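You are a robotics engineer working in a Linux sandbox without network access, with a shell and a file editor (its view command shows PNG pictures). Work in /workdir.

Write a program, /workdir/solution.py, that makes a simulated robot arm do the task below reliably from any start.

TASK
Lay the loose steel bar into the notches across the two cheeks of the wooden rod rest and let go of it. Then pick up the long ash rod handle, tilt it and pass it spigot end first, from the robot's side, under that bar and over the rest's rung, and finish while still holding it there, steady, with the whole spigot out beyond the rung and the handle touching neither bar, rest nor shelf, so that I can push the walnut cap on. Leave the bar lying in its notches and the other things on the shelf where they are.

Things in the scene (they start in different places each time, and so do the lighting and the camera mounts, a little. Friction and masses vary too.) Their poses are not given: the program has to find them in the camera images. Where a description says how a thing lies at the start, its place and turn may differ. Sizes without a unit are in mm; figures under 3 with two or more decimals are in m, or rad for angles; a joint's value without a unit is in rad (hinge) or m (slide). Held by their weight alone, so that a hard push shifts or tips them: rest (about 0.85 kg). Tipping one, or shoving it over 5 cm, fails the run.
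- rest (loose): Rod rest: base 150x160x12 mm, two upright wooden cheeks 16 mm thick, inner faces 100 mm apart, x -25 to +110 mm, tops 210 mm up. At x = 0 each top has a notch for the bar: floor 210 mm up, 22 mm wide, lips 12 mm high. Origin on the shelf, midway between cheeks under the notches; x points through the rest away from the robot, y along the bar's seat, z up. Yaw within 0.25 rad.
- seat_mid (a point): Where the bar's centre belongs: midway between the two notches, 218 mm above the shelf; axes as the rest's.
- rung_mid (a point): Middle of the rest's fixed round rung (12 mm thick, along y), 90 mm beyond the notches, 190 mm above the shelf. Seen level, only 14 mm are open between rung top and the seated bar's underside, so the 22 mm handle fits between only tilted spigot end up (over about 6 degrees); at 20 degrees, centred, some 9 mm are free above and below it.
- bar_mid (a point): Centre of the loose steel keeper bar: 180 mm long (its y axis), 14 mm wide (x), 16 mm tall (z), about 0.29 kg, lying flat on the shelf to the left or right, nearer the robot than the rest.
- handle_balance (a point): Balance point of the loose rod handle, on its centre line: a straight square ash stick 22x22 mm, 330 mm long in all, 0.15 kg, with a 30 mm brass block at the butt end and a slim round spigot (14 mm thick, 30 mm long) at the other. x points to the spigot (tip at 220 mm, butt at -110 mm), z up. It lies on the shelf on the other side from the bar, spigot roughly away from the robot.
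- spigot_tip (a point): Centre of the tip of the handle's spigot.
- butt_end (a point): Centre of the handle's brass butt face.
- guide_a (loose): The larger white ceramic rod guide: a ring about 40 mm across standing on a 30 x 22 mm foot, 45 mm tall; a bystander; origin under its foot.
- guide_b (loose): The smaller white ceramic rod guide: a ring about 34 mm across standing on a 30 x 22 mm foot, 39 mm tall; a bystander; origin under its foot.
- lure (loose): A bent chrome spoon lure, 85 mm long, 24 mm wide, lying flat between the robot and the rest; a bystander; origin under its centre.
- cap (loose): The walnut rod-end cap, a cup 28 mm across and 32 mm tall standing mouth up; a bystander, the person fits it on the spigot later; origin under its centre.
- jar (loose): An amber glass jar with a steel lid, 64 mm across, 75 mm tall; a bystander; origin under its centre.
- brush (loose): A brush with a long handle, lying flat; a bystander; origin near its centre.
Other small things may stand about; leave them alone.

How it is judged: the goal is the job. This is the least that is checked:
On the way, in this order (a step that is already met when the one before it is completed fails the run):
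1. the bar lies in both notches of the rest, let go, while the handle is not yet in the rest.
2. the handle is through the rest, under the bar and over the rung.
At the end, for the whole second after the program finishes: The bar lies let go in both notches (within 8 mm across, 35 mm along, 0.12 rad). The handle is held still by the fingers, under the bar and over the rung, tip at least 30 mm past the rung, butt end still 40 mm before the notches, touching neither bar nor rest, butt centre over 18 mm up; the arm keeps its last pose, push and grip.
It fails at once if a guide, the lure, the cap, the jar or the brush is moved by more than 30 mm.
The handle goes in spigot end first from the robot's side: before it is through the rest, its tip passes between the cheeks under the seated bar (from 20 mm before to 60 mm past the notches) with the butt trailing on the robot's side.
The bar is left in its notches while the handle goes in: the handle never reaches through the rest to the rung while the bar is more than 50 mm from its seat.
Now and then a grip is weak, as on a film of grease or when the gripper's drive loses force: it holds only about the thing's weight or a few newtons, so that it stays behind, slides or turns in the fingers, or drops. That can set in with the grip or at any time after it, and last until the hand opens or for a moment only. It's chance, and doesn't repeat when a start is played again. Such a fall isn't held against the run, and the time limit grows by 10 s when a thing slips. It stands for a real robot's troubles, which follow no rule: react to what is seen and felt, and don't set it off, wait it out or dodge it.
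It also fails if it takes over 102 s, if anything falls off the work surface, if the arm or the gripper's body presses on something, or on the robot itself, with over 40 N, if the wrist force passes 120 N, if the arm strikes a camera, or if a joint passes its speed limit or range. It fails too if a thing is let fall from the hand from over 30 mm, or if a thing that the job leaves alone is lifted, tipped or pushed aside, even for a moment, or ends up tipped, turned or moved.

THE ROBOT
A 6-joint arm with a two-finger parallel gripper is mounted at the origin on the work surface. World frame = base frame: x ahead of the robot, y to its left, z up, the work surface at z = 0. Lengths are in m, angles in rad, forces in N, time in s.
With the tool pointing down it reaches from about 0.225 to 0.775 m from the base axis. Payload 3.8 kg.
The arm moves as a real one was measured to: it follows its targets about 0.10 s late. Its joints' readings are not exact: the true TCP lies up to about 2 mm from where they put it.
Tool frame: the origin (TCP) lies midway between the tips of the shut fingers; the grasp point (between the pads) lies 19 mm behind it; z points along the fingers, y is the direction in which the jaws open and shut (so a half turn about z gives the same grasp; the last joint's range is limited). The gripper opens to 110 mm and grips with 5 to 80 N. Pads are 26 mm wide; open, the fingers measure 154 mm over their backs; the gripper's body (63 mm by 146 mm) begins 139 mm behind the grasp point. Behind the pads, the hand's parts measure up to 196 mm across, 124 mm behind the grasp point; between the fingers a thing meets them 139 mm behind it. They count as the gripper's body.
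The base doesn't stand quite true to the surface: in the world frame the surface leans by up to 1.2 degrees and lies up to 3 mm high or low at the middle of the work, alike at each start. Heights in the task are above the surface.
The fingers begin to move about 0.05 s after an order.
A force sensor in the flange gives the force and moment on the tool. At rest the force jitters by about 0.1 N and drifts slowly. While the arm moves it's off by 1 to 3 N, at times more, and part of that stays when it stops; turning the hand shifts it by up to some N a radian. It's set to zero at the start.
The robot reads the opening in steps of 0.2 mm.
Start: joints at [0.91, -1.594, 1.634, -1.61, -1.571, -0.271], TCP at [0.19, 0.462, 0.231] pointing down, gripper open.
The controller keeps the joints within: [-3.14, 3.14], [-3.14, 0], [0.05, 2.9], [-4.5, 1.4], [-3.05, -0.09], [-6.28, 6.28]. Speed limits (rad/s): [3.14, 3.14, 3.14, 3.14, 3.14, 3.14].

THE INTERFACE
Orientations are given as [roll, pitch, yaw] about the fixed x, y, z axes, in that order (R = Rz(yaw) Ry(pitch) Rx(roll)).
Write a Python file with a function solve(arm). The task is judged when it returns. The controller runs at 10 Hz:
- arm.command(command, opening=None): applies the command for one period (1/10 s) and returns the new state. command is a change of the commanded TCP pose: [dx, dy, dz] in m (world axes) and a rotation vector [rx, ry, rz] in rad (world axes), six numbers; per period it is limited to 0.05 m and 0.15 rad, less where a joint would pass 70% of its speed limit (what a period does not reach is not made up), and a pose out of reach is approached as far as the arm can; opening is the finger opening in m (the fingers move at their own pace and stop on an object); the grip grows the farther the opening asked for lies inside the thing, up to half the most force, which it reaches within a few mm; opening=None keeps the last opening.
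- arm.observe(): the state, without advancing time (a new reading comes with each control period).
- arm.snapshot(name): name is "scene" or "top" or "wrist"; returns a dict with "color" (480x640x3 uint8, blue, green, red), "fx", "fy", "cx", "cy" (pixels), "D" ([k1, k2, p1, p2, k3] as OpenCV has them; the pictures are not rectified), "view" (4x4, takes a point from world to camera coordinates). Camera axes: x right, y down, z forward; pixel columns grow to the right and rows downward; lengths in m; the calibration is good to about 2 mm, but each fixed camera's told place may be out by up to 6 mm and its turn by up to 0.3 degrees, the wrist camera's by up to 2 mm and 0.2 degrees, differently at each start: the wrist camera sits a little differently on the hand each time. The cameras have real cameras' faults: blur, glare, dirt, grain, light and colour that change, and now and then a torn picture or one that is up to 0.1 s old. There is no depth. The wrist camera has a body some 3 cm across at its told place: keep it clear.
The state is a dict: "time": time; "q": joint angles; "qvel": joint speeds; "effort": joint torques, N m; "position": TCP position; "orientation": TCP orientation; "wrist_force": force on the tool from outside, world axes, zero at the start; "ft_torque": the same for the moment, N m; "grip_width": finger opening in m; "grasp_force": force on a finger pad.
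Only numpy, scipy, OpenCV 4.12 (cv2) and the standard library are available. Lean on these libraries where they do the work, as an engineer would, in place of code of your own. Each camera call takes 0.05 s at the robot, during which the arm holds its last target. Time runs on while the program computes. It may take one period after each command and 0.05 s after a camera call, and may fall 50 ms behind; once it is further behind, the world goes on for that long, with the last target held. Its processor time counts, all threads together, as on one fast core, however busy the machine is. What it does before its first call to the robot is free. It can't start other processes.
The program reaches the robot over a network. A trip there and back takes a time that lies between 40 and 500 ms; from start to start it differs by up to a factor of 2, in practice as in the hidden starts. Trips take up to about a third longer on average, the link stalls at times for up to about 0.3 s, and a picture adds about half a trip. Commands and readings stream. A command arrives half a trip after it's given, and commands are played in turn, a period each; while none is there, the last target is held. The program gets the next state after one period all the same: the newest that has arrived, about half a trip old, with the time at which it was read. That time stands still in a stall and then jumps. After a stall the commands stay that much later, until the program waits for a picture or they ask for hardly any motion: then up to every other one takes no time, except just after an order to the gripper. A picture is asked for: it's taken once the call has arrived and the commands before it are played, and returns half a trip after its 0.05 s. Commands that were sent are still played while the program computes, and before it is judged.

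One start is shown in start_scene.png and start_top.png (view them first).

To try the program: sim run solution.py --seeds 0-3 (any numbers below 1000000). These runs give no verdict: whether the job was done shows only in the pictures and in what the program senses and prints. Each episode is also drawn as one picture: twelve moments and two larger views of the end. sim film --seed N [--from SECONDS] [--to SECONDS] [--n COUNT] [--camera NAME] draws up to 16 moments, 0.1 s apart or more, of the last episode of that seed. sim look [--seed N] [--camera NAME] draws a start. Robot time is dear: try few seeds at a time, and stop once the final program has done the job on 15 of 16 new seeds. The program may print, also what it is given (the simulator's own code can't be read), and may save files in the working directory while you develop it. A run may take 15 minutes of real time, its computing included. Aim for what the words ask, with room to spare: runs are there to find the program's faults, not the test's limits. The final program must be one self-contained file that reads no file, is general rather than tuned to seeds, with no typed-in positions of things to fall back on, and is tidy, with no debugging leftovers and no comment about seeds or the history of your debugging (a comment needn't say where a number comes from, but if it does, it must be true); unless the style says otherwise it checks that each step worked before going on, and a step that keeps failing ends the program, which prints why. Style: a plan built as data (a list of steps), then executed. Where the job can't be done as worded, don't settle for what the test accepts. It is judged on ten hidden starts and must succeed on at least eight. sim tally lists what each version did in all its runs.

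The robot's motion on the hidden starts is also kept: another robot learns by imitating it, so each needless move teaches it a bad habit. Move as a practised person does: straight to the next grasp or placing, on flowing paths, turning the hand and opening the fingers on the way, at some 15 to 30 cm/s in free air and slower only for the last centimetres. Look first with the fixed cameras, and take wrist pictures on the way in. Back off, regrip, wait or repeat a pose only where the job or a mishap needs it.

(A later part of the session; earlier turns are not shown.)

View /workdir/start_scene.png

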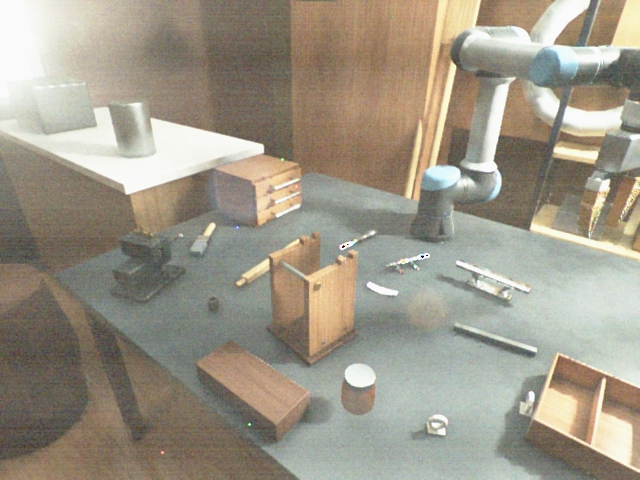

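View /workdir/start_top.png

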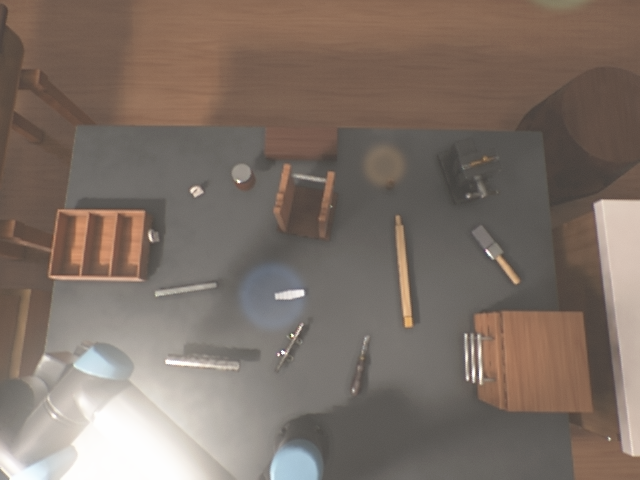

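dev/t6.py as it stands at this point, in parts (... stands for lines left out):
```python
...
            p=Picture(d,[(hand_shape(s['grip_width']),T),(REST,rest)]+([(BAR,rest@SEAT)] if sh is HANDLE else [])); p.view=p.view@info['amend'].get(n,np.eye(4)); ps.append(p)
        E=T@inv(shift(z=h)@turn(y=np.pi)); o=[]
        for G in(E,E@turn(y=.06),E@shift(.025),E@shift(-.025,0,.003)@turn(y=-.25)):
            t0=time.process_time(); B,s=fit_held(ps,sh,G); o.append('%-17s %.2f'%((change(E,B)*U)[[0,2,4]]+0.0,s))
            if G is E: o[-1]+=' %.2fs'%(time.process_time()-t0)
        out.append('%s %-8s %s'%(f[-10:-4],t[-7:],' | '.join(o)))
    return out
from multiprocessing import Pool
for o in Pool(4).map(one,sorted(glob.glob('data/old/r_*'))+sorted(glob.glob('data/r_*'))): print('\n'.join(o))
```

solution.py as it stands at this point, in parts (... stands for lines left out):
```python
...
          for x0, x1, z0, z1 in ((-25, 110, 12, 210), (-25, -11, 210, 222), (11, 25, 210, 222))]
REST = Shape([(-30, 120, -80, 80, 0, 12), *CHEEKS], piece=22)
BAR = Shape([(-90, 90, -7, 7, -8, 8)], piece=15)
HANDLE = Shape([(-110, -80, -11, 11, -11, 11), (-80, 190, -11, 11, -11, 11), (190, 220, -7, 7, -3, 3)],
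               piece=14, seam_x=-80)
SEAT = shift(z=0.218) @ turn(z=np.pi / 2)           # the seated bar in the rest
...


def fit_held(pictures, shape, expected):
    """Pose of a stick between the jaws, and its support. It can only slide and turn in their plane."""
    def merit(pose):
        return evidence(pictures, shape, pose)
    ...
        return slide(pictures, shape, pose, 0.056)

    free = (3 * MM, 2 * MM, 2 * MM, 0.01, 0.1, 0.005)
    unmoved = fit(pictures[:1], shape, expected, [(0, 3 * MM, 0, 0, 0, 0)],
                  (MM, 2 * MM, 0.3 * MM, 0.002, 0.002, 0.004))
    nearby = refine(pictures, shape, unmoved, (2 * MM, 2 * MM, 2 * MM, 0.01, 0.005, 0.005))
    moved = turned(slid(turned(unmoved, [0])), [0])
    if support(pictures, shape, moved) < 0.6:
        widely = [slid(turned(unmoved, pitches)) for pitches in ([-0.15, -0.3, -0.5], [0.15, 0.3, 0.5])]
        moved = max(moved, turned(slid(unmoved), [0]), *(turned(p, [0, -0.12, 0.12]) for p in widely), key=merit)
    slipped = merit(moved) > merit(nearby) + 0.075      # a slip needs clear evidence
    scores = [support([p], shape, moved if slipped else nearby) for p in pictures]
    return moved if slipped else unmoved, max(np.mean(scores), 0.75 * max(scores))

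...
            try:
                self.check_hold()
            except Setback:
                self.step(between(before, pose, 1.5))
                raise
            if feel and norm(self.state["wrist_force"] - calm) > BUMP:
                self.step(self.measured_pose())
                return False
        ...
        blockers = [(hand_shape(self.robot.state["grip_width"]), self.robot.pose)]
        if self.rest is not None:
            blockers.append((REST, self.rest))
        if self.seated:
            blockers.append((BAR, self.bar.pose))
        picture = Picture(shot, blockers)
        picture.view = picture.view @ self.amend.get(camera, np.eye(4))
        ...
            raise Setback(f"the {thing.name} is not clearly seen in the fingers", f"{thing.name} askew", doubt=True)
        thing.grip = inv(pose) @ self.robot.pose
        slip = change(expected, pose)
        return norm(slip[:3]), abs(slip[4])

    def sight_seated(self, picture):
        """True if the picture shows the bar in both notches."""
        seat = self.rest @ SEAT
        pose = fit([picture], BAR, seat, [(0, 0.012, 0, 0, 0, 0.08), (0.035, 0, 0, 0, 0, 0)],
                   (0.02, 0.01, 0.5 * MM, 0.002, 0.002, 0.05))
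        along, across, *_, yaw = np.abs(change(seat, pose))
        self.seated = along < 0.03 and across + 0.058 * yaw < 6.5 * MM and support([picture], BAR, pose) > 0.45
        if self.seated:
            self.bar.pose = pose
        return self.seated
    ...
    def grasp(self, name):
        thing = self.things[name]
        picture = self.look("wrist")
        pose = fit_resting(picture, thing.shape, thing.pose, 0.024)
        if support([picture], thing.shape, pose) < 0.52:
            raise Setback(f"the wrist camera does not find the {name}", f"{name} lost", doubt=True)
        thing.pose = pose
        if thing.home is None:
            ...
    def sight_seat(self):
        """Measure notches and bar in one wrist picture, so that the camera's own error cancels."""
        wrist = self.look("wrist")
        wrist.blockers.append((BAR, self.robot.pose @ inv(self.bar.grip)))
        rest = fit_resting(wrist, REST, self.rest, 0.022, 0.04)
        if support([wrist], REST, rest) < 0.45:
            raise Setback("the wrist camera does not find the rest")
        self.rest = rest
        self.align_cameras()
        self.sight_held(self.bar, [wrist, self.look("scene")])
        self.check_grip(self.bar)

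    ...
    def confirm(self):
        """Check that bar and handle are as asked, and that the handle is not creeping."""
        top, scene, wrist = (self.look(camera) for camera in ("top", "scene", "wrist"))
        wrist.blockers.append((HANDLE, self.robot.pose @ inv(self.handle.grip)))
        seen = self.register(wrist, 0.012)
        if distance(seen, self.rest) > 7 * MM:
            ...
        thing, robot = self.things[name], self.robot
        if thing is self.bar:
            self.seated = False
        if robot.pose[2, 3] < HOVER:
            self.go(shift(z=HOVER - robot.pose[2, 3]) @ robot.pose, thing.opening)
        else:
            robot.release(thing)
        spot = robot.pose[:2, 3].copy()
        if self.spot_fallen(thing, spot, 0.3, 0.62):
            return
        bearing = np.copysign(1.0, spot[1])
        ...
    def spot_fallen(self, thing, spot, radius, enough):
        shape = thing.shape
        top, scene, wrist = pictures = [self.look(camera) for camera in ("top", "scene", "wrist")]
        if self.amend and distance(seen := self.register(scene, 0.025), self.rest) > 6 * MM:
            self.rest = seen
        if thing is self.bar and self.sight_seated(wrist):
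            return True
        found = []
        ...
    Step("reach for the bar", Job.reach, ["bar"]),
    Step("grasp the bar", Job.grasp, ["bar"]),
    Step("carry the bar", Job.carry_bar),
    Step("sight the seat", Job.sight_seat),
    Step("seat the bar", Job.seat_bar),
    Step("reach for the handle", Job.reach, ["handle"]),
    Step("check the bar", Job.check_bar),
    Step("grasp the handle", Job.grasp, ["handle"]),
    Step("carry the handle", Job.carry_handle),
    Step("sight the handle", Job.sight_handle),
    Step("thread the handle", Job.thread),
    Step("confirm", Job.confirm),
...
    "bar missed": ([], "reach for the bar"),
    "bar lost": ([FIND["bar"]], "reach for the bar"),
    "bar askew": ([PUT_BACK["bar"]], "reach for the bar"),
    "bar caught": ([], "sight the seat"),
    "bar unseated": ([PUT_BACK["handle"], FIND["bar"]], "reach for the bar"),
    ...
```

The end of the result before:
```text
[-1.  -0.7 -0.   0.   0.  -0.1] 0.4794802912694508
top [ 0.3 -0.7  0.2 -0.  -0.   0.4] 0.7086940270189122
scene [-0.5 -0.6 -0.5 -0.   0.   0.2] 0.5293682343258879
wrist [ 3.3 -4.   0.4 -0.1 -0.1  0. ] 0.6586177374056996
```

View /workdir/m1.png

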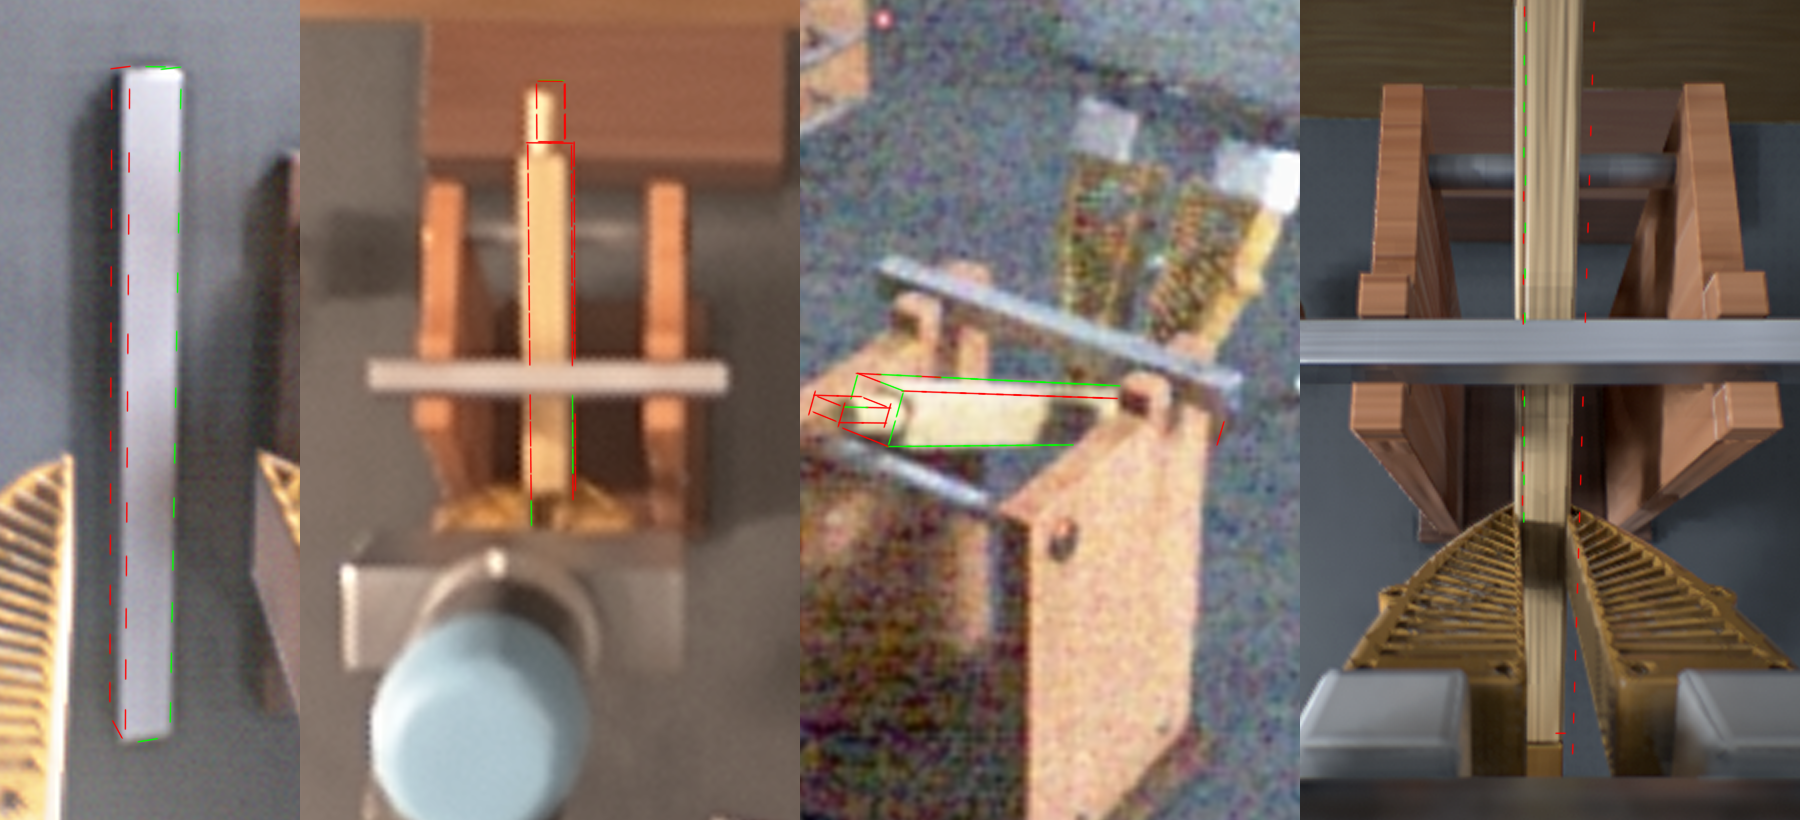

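```bash
cd /workdir; python3 - <<'E'
s=open('solution.py').read()
def rep(a,b,new):
    global s
    i=s.index(a); j=s.index(b,i); s=s[:i]+new+s[j:]
def sub(a,b):
    global s
    assert s.count(a)==1,a
    s=s.replace(a,b)
rep('    unmoved = fit(pictures[:1]','    moved = turned(slid(turned','''    unmoved = fit(pictures[:1], shape, search(pictures, shape, expected, (0, 7 * MM, 0, 0, 0, 0)),
                  [(0, 3 * MM, 0, 0, 0, 0)], (MM, 2 * MM, 0.3 * MM, 0.002, 0.002, 0.004))
    # The cameras disagree with the arm by a few mm, which is no slip.
    close = (2 * MM, 2 * MM, 2 * MM, 0.01, 0.005, 0.005)
    nearby = max((refine(pictures, shape, unmoved @ shift(x, 0, z), close)
                  for x, z in itertools.product((-2 * MM, 2 * MM), repeat=2)), key=merit)
''')
sub('''    slipped = merit(moved) > merit(nearby) + 0.075      # a slip needs clear evidence
''','''    slipped = merit(moved) - merit(nearby) > 0.055 + 0.25 * abs(change(unmoved, moved)[4])
''')
sub('''"""Pose of a stick between the jaws, and its support. It can only slide and turn in their plane."""''',
'''"""Pose of a stick between the jaws, and its support; the first picture is the wrist camera's.

    The stick can only slide and turn in the jaws' plane, and is taken not to have without clear evidence.
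    """''')
sub('''HANDLE = Shape([(-110''','''BAR_ON_SIDE = Shape([(-90, 90, -8, 8, -8, 6)], piece=15)
HANDLE = Shape([(-110''')
sub('''-203)])
''','''-203)])
ARM_BEHIND = Shape([(-35, 400, -200, 200, -450, -165)])     # in the tool frame, when it points at the rest
''')
sub('''                self.step(between(before, pose, 1.5))
                raise
''','''                self.step(self.measured_pose() if feel else between(before, pose, 1.5))
                raise
''')
sub('''        return norm(slip[:3]), abs(slip[4])''','''        return np.hypot(slip[0], slip[2]), abs(slip[4])''')
sub('''blockers.append((BAR, self.bar.pose))''','''blockers.append((self.bar.shape, self.bar.pose))''')
rep('''        seat = self.rest @ SEAT
        pose = fit''','''        if self.seated:
            self.bar.pose''','''        seat, shape = self.rest @ SEAT, self.bar.shape
        pose = fit([picture], shape, seat, [(0, 0.012, 0, 0, 0, 0.08), (0.035, 0, 0, 0, 0, 0)],
                   (0.02, 0.01, 0.5 * MM, 0.002, 0.002, 0.05))
        along, across, *_, yaw = np.abs(change(seat, pose))
        self.seated = along < 0.03 and across + 0.058 * yaw < 7 * MM and support([picture], shape, pose) > 0.42
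''')
sub('''wrist.blockers.append((BAR, self''','''wrist.blockers.append((self.bar.shape, self''')
sub('''        pose = fit_resting(picture, thing.shape, thing.pose, 0.024)
        if support([picture], thing.shape, pose) < 0.52:
''','''        shapes = (BAR, BAR_ON_SIDE) if thing is self.bar and thing.strayed else (thing.shape,)
        fits = [(shape, fit_resting(picture, shape, thing.pose, 0.024)) for shape in shapes]
        thing.shape, pose = max(fits, key=lambda f: support([picture], *f))
        if support([picture], thing.shape, pose) < (0.42 if thing.strayed else 0.52):
''')
sub('''        wrist.blockers.append((HANDLE,''','''        top.blockers.append((ARM_BEHIND, self.robot.pose))
        wrist.blockers.append((HANDLE,''')
sub('''        if robot.pose[2, 3] < HOVER:
            self.go(shift(z=HOVER - robot.pose[2, 3]) @ robot.pose, thing.opening)
        else:
            robot.release(thing)
''','''        if robot.pose[2, 3] < HOVER:
            self.go(shift(z=HOVER - robot.pose[2, 3]) @ robot.pose, thing.opening)
        elif thing is self.bar and self.room(robot.pose, thing.opening) < 0.04:
            robot.move([(shift(z=0.025) @ robot.pose, NEAR)])     # shut fingers may be standing on the bar
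        robot.release(thing)
''')
sub('''        if thing is self.bar and self.sight_seated(wrist):''','''        if thing is self.bar and (self.sight_seated(wrist) or self.sight_seated(top)):''')
sub('''distance(seen := self.register(scene, 0.025), self.rest) > 6 * MM''','''distance(seen := self.register(scene, 0.025), self.rest) > 4 * MM''')
sub('''        self.align_cameras()
        self.sight_held(self.bar''','''        self.align_cameras()
        self.sight_held(self.bar''')
open('solution.py','w').write(s)
E
cat > dev/t6.py <<'E'
import sys,pickle,glob,time; sys.path[:0]=['.','dev']
import solution as V; from solution import *
np.set_printoptions(precision=0,suppress=True,linewidth=200); U=np.array([1e3]*3+[57.3]*3)
M={'carrybar':'sight the seat','carryh':'sight the handle','thread':'confirm'}
def one(f):
    log,pics,info=pickle.load(open(f,'rb')); rest=info['rest']; out=[]
    reg=lambda p,sl: refine([p],REST,fit_resting(p,REST,rest,sl,.02),(0.01, 0.01, 0.004, 0.003, 0.003, 0.01))
    if 'amend' not in info: info['amend']={'scene':reg(Picture(pics[1][2],[]),.018)@inv(rest)}
    for t in M.values():
        g=[p for p in pics if M.get(p[0],p[0])==t]; G={}
        for p in g:
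            if p[1] not in G and np.allclose(p[3],g[0][3]): G[p[1]]=p
        if 'wrist' not in G or 'scene' not in G or G['wrist'][4]['grip_width']<.008: continue
        sh,h=(BAR,-.004) if 'seat' in t else (HANDLE,-.007); ps=[]
        for _,n,d,T,s in (G[k] for k in('wrist','scene','top') if k in G):
            p=Picture(d,[(hand_shape(s['grip_width']),T),(REST,rest)]+([(BAR,rest@SEAT)] if sh is HANDLE else [])+([(ARM_BEHIND,T)] if n=='top' else [])); p.view=p.view@info['amend'].get(n,np.eye(4)); ps.append(p)
        if t=='confirm': ps[0].view=ps[0].view@reg(ps[0],.012)@inv(rest)
        E=T@inv(shift(z=h)@turn(y=np.pi)); o=[]
        for H in(E,E@shift(0,.002,.002),E@shift(0,-.002,-.002),E@turn(y=.08),E@shift(.025),E@shift(-.025,0,.003)@turn(y=-.25)):
            t0=time.process_time(); B,s=fit_held(ps,sh,H); o.append('%-17s %.2f'%(np.round((change(E,B)*U)[[0,1,2,4]]).astype(int),s))
            if H is E: o[-1]+=' %.2fs'%(time.process_time()-t0)
        out.append('%s %-7s%d %s'%(f[-10:-4],t[-7:],len(ps),'|'.join(o)))
    return out
from multiprocessing import Pool
O=[l for o in Pool(4).map(one,sorted(glob.glob('data/old/r_*'))+sorted(glob.glob('data/r_*'))) for l in o]
print('\n'.join(sorted(O,key=lambda l:l[7:14])))
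E
export OPENBLAS_NUM_THREADS=1; python3 dev/t6.py | tr -s ' '
```

```text
895571 handle2 [ 0 -1 0 0] 0.78 0.25s|[ 0 -1 2 0] 0.78|[ 0 -1 -2 0] 0.77|[-1 -1 -5 0] 0.73|[-4 -1 -4 0] 0.75|[-19 -1 11 6] 0.64
897516 handle2 [ 0 -2 0 0] 0.70 0.27s|[ 0 -1 2 0] 0.70|[ 0 -2 -2 0] 0.72|[ 0 -2 0 5] 0.61|[25 -2 0 0] 0.60|[ 3 -2 0 0] 0.70
902121 handle2 [0 0 0 0] 0.68 0.21s|[0 0 2 0] 0.68|[ 0 0 -2 0] 0.69|[0 0 0 5] 0.63|[2 0 1 0] 0.69|[3 0 2 1] 0.68
016218 handle2 [ 0 -1 0 0] 0.68 0.30s|[ 0 -1 2 0] 0.70|[ 0 -1 -2 0] 0.69|[-4 -1 -1 0] 0.65|[-1 -1 0 0] 0.68|[-5 -1 0 0] 0.68
019694 handle2 [0 0 0 0] 0.57 0.80s|[0 0 2 0] 0.56|[ 0 -1 -2 0] 0.59|[ 0 -1 0 5] 0.54|[ 0 -1 -1 0] 0.60|[-4 0 2 2] 0.57
021724 handle2 [0 2 0 0] 0.70 0.27s|[0 3 2 0] 0.68|[ 0 2 -2 0] 0.67|[0 2 0 5] 0.54|[25 2 0 0] 0.62|[-10 2 -11 -5] 0.64
022837 handle2 [0 0 0 0] 0.65 0.23s|[0 0 2 0] 0.64|[ 0 -1 -2 0] 0.65|[ 0 -1 0 5] 0.57|[ 1 -1 -4 0] 0.67|[-23 -1 -5 -1] 0.54
060119 handle2 [ 0 -1 0 0] 0.74 0.22s|[ 0 -1 2 0] 0.75|[ 0 -1 -2 0] 0.75|[ 0 -1 0 5] 0.63|[ 3 -1 0 0] 0.74|[27 -1 -4 -2] 0.62
068373 handle2 [ 0 -1 0 0] 0.69 1.11s|[0 0 2 0] 0.66|[ 0 -1 -2 0] 0.68|[ 0 -1 0 5] 0.59|[25 -1 0 0] 0.61|[18 -1 -5 -2] 0.63
069733 handle2 [0 0 0 0] 0.79 0.23s|[0 0 2 0] 0.79|[ 0 0 -2 0] 0.79|[4 0 0 0] 0.78|[5 0 1 0] 0.79|[-7 0 2 1] 0.62
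072384 handle2 [ 0 -2 0 0] 0.66 0.31s|[ 0 -2 2 0] 0.66|[ 0 -2 -2 0] 0.65|[ 2 -3 -1 0] 0.64|[ 3 -3 0 0] 0.67|[ 4 -2 1 1] 0.68
105247 handle2 [ 0 -3 0 0] 0.57 0.27s|[-7 -4 -7 -1] 0.61|[ 0 -4 -2 0] 0.61|[-5 -4 -5 0] 0.67|[-9 -4 -8 -1] 0.61|[-4 -4 -4 0] 0.64
110014 handle2 [ 0 -1 0 0] 0.73 0.27s|[ 0 -1 2 0] 0.69|[ 0 -1 -2 0] 0.70|[ 0 -1 0 5] 0.62|[25 -1 0 0] 0.64|[22 -2 -6 -2] 0.62
684494 handle2 [ 0 -1 0 0] 0.66 0.26s|[ 0 -1 2 0] 0.66|[ 0 -2 -2 0] 0.67|[ 0 -2 0 5] 0.62|[ 3 -2 -2 0] 0.67|[ 1 -2 -4 0] 0.65
687644 handle2 [0 0 0 0] 0.64 0.32s|[0 0 2 0] 0.64|[ 0 0 -2 0] 0.64|[13 0 0 0] 0.67|[13 0 0 0] 0.66|[16 0 0 0] 0.65
687771 handle2 [0 0 0 0] 0.68 0.26s|[0 0 2 0] 0.67|[ 0 0 -2 0] 0.68|[ 2 0 0 -1] 0.65|[25 0 0 0] 0.60|[4 0 2 0] 0.71
689097 handle2 [ 0 -3 0 0] 0.63 0.33s|[ 0 -3 2 0] 0.63|[ 0 -3 -2 0] 0.62|[-4 -3 -3 0] 0.61|[25 -3 0 0] 0.58|[-2 -3 -1 1] 0.63
721414 handle2 [0 1 0 0] 0.62 0.25s|[0 1 2 0] 0.64|[ 0 1 -2 0] 0.64|[0 1 0 5] 0.61|[6 2 3 0] 0.66|[7 2 4 1] 0.66
723974 handle2 [0 1 0 0] 0.67 0.22s|[0 1 2 0] 0.67|[ 0 1 -2 0] 0.67|[6 1 3 1] 0.67|[6 1 3 1] 0.67|[33 1 3 0] 0.67
821188 handle2 [ 0 -2 0 0] 0.63 0.25s|[ 0 -2 2 0] 0.61|[ 0 -2 -2 0] 0.60|[-8 -2 1 0] 0.65|[-9 -2 0 0] 0.65|[-22 -7 -4 0] 0.54
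875983 handle2 [ 0 -2 0 0] 0.70 0.29s|[ 0 -2 2 0] 0.69|[ 0 -2 -2 0] 0.69|[ 2 -2 0 0] 0.69|[-1 -2 1 1] 0.71|[-5 -2 -2 -1] 0.64
944452 handle2 [ 0 -1 0 0] 0.69 0.25s|[ 0 -1 2 0] 0.70|[ 0 -2 -2 0] 0.69|[-11 -2 -3 0] 0.66|[25 -1 0 0] 0.64|[22 -1 -2 0] 0.63
000589 handle2 [0 0 0 0] 0.66 0.25s|[0 0 2 0] 0.65|[ 0 -1 -2 0] 0.66|[ 0 -1 0 5] 0.54|[25 0 0 0] 0.58|[26 -1 -5 -2] 0.60
079769 handle2 [ 0 -1 0 0] 0.61 0.27s|[ 0 -1 2 0] 0.58|[ 0 -1 -2 0] 0.61|[ 0 -1 0 5] 0.60|[25 -1 0 0] 0.54|[ 3 -1 2 1] 0.62
594385 handle2 [0 1 0 0] 0.71 0.31s|[0 1 2 0] 0.72|[ 0 1 -2 0] 0.71|[-6 1 1 1] 0.72|[-5 1 1 1] 0.70|[30 1 1 1] 0.68
673127 handle2 [ 0 -1 0 0] 0.68 0.28s|[ 0 -1 2 0] 0.68|[ 0 -2 -2 0] 0.69|[-7 -1 -5 -1] 0.69|[-5 -2 -4 -1] 0.69|[-7 -2 -3 -1] 0.69
756000 handle2 [0 0 0 0] 0.67 0.25s|[0 0 2 0] 0.68|[ 0 -1 -2 0] 0.67|[ 0 -1 0 5] 0.62|[25 0 0 0] 0.58|[ 0 -1 -1 0] 0.67
895571 confirm2 [0 1 0 0] 0.66 0.22s|[0 0 2 0] 0.66|[ 0 0 -2 0] 0.67|[-1 1 -3 -1] 0.68|[ 2 1 -1 0] 0.69|[-25 0 3 -14] 0.47
897516 confirm2 [0 2 0 0] 0.74 0.30s|[0 2 2 0] 0.73|[ 0 1 -2 0] 0.74|[ 3 1 -1 0] 0.74|[4 2 0 1] 0.74|[ 3 1 -1 0] 0.74
902121 confirm2 [0 0 0 0] 0.67 0.28s|[0 0 2 0] 0.67|[ 0 0 -2 0] 0.68|[ 1 0 -2 0] 0.68|[4 0 1 1] 0.70|[-1 0 -3 -1] 0.67
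016218 confirm2 [0 2 0 0] 0.72 0.31s|[0 3 2 0] 0.72|[ 0 2 -2 0] 0.72|[-3 2 -1 0] 0.72|[-2 2 0 0] 0.71|[-2 2 0 0] 0.72
019694 confirm2 [0 1 0 0] 0.64 0.23s|[0 2 2 0] 0.63|[ 0 1 -2 0] 0.64|[ 2 1 -2 0] 0.64|[ 5 1 -1 0] 0.63|[ 3 1 -2 0] 0.64
021724 confirm2 [0 1 0 0] 0.71 0.28s|[0 1 2 0] 0.72|[ 0 1 -2 0] 0.71|[ 3 1 -1 0] 0.72|[4 1 0 0] 0.72|[ 3 1 -1 0] 0.72
022837 confirm2 [0 3 0 0] 0.65 0.31s|[0 3 2 0] 0.64|[ 0 3 -2 0] 0.64|[0 3 1 1] 0.65|[25 3 0 0] 0.60|[-25 3 3 -14] 0.44
060119 confirm2 [0 1 0 0] 0.69 0.30s|[0 1 2 0] 0.69|[ 0 1 -2 0] 0.70|[ 3 1 -1 0] 0.68|[4 1 0 0] 0.68|[ 0 0 -3 -1] 0.69
068373 confirm2 [0 2 0 0] 0.65 0.33s|[0 2 2 0] 0.65|[ 0 1 -2 0] 0.65|[ 0 1 -2 0] 0.64|[ 1 1 -1 0] 0.64|[-25 2 3 -14] 0.49
069733 confirm2 [0 1 0 0] 0.72 0.29s|[0 1 2 0] 0.71|[ 0 1 -2 0] 0.70|[0 1 1 0] 0.70|[0 1 1 0] 0.70|[ 2 1 5 -2] 0.61
072384 confirm2 [0 0 0 0] 0.73 0.29s|[0 0 2 0] 0.72|[ 0 0 -2 0] 0.73|[ 4 0 -2 0] 0.73|[ 4 0 -1 0] 0.73|[ 4 0 -1 0] 0.74
105247 confirm2 [0 2 0 0] 0.67 0.24s|[0 2 2 0] 0.67|[ 0 2 -2 0] 0.67|[-1 2 -3 -1] 0.69|[-3 2 -2 -1] 0.67|[-1 2 -3 -1] 0.69
110014 confirm2 [0 1 0 0] 0.69 0.23s|[0 2 2 0] 0.69|[ 0 1 -2 0] 0.69|[-2 1 -5 -1] 0.67|[ 0 1 -3 -1] 0.65|[ 4 1 -2 0] 0.65
684494 confirm2 [0 3 0 0] 0.72 0.28s|[0 4 2 0] 0.72|[ 0 3 -2 0] 0.72|[ 1 3 -1 0] 0.72|[-5 3 -1 -1] 0.67|[ 0 3 -2 -1] 0.73
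687644 confirm2 [0 1 0 0] 0.61 0.30s|[0 1 2 0] 0.61|[ 0 1 -2 0] 0.61|[-5 0 -1 0] 0.62|[-3 0 -2 -1] 0.62|[-5 0 -1 0] 0.62
687771 confirm2 [0 2 0 0] 0.68 0.27s|[0 2 2 0] 0.67|[ 0 2 -2 0] 0.68|[ 2 2 -1 0] 0.68|[ 2 2 -1 0] 0.67|[3 2 0 0] 0.68
689097 confirm2 [0 3 0 0] 0.69 0.32s|[0 3 2 0] 0.68|[ 0 2 -2 0] 0.68|[ 3 2 -2 0] 0.68|[ 2 2 -2 0] 0.68|[ 3 2 -2 0] 0.69
721414 confirm2 [0 1 0 0] 0.67 0.26s|[0 1 2 0] 0.65|[ 0 1 -2 0] 0.66|[4 1 0 0] 0.68|[ 2 1 -2 -1] 0.68|[ 3 1 -1 0] 0.68
723974 confirm2 [0 1 0 0] 0.64 0.22s|[0 1 2 0] 0.64|[ 0 1 -2 0] 0.64|[0 1 0 0] 0.64|[-1 1 -1 0] 0.65|[-1 1 0 0] 0.63
821188 confirm2 [0 1 0 0] 0.75 0.24s|[0 1 2 0] 0.76|[ 0 1 -2 0] 0.76|[-1 2 2 0] 0.75|[-2 1 2 0] 0.75|[-2 1 1 0] 0.75
875983 confirm2 [0 2 0 0] 0.73 0.26s|[0 2 2 0] 0.73|[ 0 2 -2 0] 0.73|[ 3 2 -1 0] 0.73|[ 3 2 -1 0] 0.74|[ 3 2 -1 0] 0.73
944452 confirm2 [0 4 0 0] 0.73 0.25s|[0 4 2 0] 0.72|[ 0 4 -2 0] 0.72|[ 1 4 -1 -1] 0.72|[ 1 4 -1 -1] 0.72|[-25 4 3 -14] 0.53
000589 confirm2 [-1 0 3 -3] 0.71 0.25s|[-1 0 3 -3] 0.70|[-1 0 3 -3] 0.70|[ 3 0 7 -3] 0.70|[-2 0 2 -4] 0.71|[-26 0 2 -3] 0.63
673127 confirm3 [-1 2 5 -3] 0.75 0.37s|[-1 2 4 -3] 0.75|[-1 2 4 -3] 0.75|[-1 2 5 -3] 0.73|[-3 2 3 -3] 0.75|[-2 2 5 -3] 0.75
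756000 confirm3 [0 4 0 0] 0.69 0.64s|[0 4 2 0] 0.68|[ 0 4 -2 0] 0.67|[-7 4 0 0] 0.69|[25 4 0 0] 0.63|[-5 4 -1 -1] 0.70
895571 he seat2 [-27 0 -3 1] 0.67 0.24s|[-27 0 -4 1] 0.67|[-27 0 -3 1] 0.68|[-27 0 -3 1] 0.67|[-27 0 -4 0] 0.67|[-27 0 0 -2] 0.67
897516 he seat2 [ 0 -1 0 0] 0.74 0.20s|[ 0 -1 2 0] 0.74|[ 0 -1 -2 0] 0.74|[ 0 -1 -1 0] 0.75|[ 0 -1 -1 0] 0.74|[-1 -1 -1 0] 0.74
902121 he seat2 [ 0 -2 0 0] 0.68 0.18s|[ 0 -2 2 0] 0.68|[ 0 -1 -2 0] 0.69|[ 0 -1 -1 0] 0.69|[ 0 -1 -1 0] 0.69|[ 0 -1 -1 0] 0.69
016218 he seat2 [ 0 -1 0 0] 0.59 0.19s|[ 0 -1 2 0] 0.59|[ 0 -1 -2 0] 0.59|[ 0 -1 1 0] 0.63|[ 0 -1 0 0] 0.62|[0 0 1 0] 0.62
019694 he seat2 [ 0 -1 0 0] 0.61 0.29s|[ 0 -1 2 0] 0.61|[ 0 -1 -2 0] 0.61|[-1 -1 -1 0] 0.63|[-1 -1 -1 0] 0.61|[-1 -1 -1 0] 0.63
021724 he seat2 [ 0 -1 0 0] 0.70 0.19s|[ 0 -1 2 0] 0.69|[ 0 -1 -2 0] 0.69|[0 0 0 0] 0.73|[0 0 0 0] 0.73|[0 0 0 0] 0.73
022837 he seat2 [ 0 -1 0 0] 0.54 0.18s|[ 0 -1 2 0] 0.55|[ 0 -1 0 0] 0.63|[ 0 -1 -1 1] 0.61|[ 0 -1 0 0] 0.62|[ 0 -1 0 1] 0.62
060119 he seat2 [0 0 0 0] 0.70 0.17s|[0 0 2 0] 0.70|[ 0 0 -2 0] 0.69|[ 0 0 -2 0] 0.74|[ 0 0 -1 0] 0.74|[ 0 0 -2 -1] 0.73
068373 he seat2 [ 0 -2 0 0] 0.67 0.24s|[ 0 -2 2 0] 0.67|[ 0 -2 -2 0] 0.67|[ 0 -2 -1 0] 0.68|[-2 -2 -1 0] 0.67|[ 0 -2 -1 0] 0.68
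069733 he seat2 [0 0 0 0] 0.61 0.20s|[0 0 2 0] 0.60|[ 0 0 -2 0] 0.60|[ 0 0 -1 -1] 0.65|[-2 0 -1 -1] 0.64|[ 0 0 -1 -1] 0.65
072384 he seat2 [ 0 -2 0 0] 0.71 0.22s|[ 0 -2 2 0] 0.71|[ 0 -2 -2 0] 0.70|[ 0 -2 0 0] 0.75|[-2 -1 -1 0] 0.71|[ 0 -2 0 0] 0.74
105247 he seat2 [ 0 -1 0 0] 0.69 0.20s|[ 0 -1 2 0] 0.67|[ 0 -1 -2 0] 0.69|[ 0 -1 -1 0] 0.72|[ 0 -1 -1 0] 0.72|[ 0 -1 -1 0] 0.72
110014 he seat2 [ 0 -2 0 0] 0.64 0.19s|[ 0 -2 2 0] 0.64|[ 0 -2 -2 0] 0.64|[-1 -2 -1 0] 0.65|[-1 -2 -1 0] 0.64|[-1 -2 -1 0] 0.65
684494 he seat2 [ 0 -1 0 0] 0.64 0.20s|[ 0 -1 2 0] 0.62|[ 0 -1 1 0] 0.67|[ 0 -1 1 0] 0.66|[ 0 -1 1 0] 0.66|[ 0 -1 1 0] 0.67
687644 he seat2 [ 0 -1 0 0] 0.58 0.25s|[0 0 2 0] 0.59|[ 0 -1 -2 0] 0.59|[ 0 -1 -2 0] 0.65|[ 0 -1 -3 0] 0.64|[ 0 -1 -2 0] 0.65
687771 he seat2 [ 0 -1 0 0] 0.66 0.21s|[ 0 -1 2 0] 0.68|[ 0 -1 -2 0] 0.68|[-1 -1 1 0] 0.68|[-1 -1 0 0] 0.69|[-1 -1 0 0] 0.69
689097 he seat2 [ 0 -3 0 0] 0.69 0.21s|[ 0 -3 2 0] 0.70|[ 0 -3 -2 0] 0.70|[ 0 -2 -1 0] 0.70|[-2 -2 -1 0] 0.69|[ 0 -3 0 0] 0.70
721414 he seat2 [ 0 -1 0 0] 0.58 0.19s|[0 0 2 0] 0.60|[ 0 0 -2 0] 0.60|[-1 0 -1 0] 0.61|[-1 -1 0 0] 0.60|[-1 -1 0 0] 0.61
723974 he seat2 [ 0 -1 0 0] 0.70 0.16s|[ 0 -1 2 0] 0.70|[ 0 -1 -2 0] 0.70|[-1 -1 0 0] 0.70|[ 0 -1 0 0] 0.64|[-61 0 0 -17] 0.53
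821188 he seat2 [0 1 0 0] 0.62 0.23s|[0 2 2 0] 0.62|[ 0 1 -2 0] 0.62|[-1 0 1 0] 0.62|[-1 1 0 0] 0.63|[-1 0 0 -1] 0.61
875983 he seat2 [ 0 -2 0 0] 0.63 0.14s|[ 0 -2 2 0] 0.66|[ 0 -2 -2 0] 0.63|[ 0 -2 0 0] 0.66|[ 0 -2 1 0] 0.66|[ 0 -2 1 0] 0.67
899105 he seat2 [0 1 0 0] 0.63 0.20s|[0 1 2 0] 0.64|[ 0 0 -2 0] 0.64|[1 1 0 0] 0.64|[1 1 0 0] 0.64|[ 0 0 -2 0] 0.61
944452 he seat2 [ 0 -1 0 0] 0.59 0.19s|[ 0 -1 2 0] 0.64|[ 0 -1 -2 0] 0.62|[ 0 -1 0 0] 0.68|[ 0 -1 0 0] 0.66|[ 0 -1 0 0] 0.67
000589 he seat2 [0 0 0 0] 0.72 0.24s|[0 0 2 0] 0.72|[ 0 0 -2 0] 0.72|[ 0 0 -1 0] 0.71|[ 0 0 -1 0] 0.71|[-2 0 -1 0] 0.72
079769 he seat2 [ 0 -1 0 0] 0.53 0.69s|[ 0 -1 2 0] 0.57|[ 0 -1 -2 0] 0.55|[ 0 -1 0 -1] 0.59|[ 1 -1 0 -1] 0.59|[ 0 -1 0 -1] 0.58
539719 he seat2 [0 0 0 0] 0.59 0.21s|[0 0 2 0] 0.60|[ 0 0 -2 0] 0.60|[0 0 0 0] 0.66|[0 0 0 0] 0.66|[0 0 0 0] 0.66
594385 he seat2 [ 0 -1 0 0] 0.66 0.19s|[ 0 -1 2 0] 0.67|[ 0 -1 -2 0] 0.66|[0 0 0 1] 0.70|[-2 0 -1 0] 0.67|[0 0 0 1] 0.69
673127 he seat2 [ 0 -1 0 0] 0.68 0.18s|[ 0 -1 2 0] 0.68|[ 0 -1 -2 0] 0.68|[-1 -1 -1 0] 0.69|[-1 -1 0 0] 0.69|[-1 -1 0 0] 0.70
756000 he seat2 [0 1 0 0] 0.61 0.22s|[0 0 2 0] 0.61|[ 0 0 -2 0] 0.62|[0 0 0 0] 0.61|[-2 1 0 0] 0.61|[ 0 1 -1 -1] 0.62
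```

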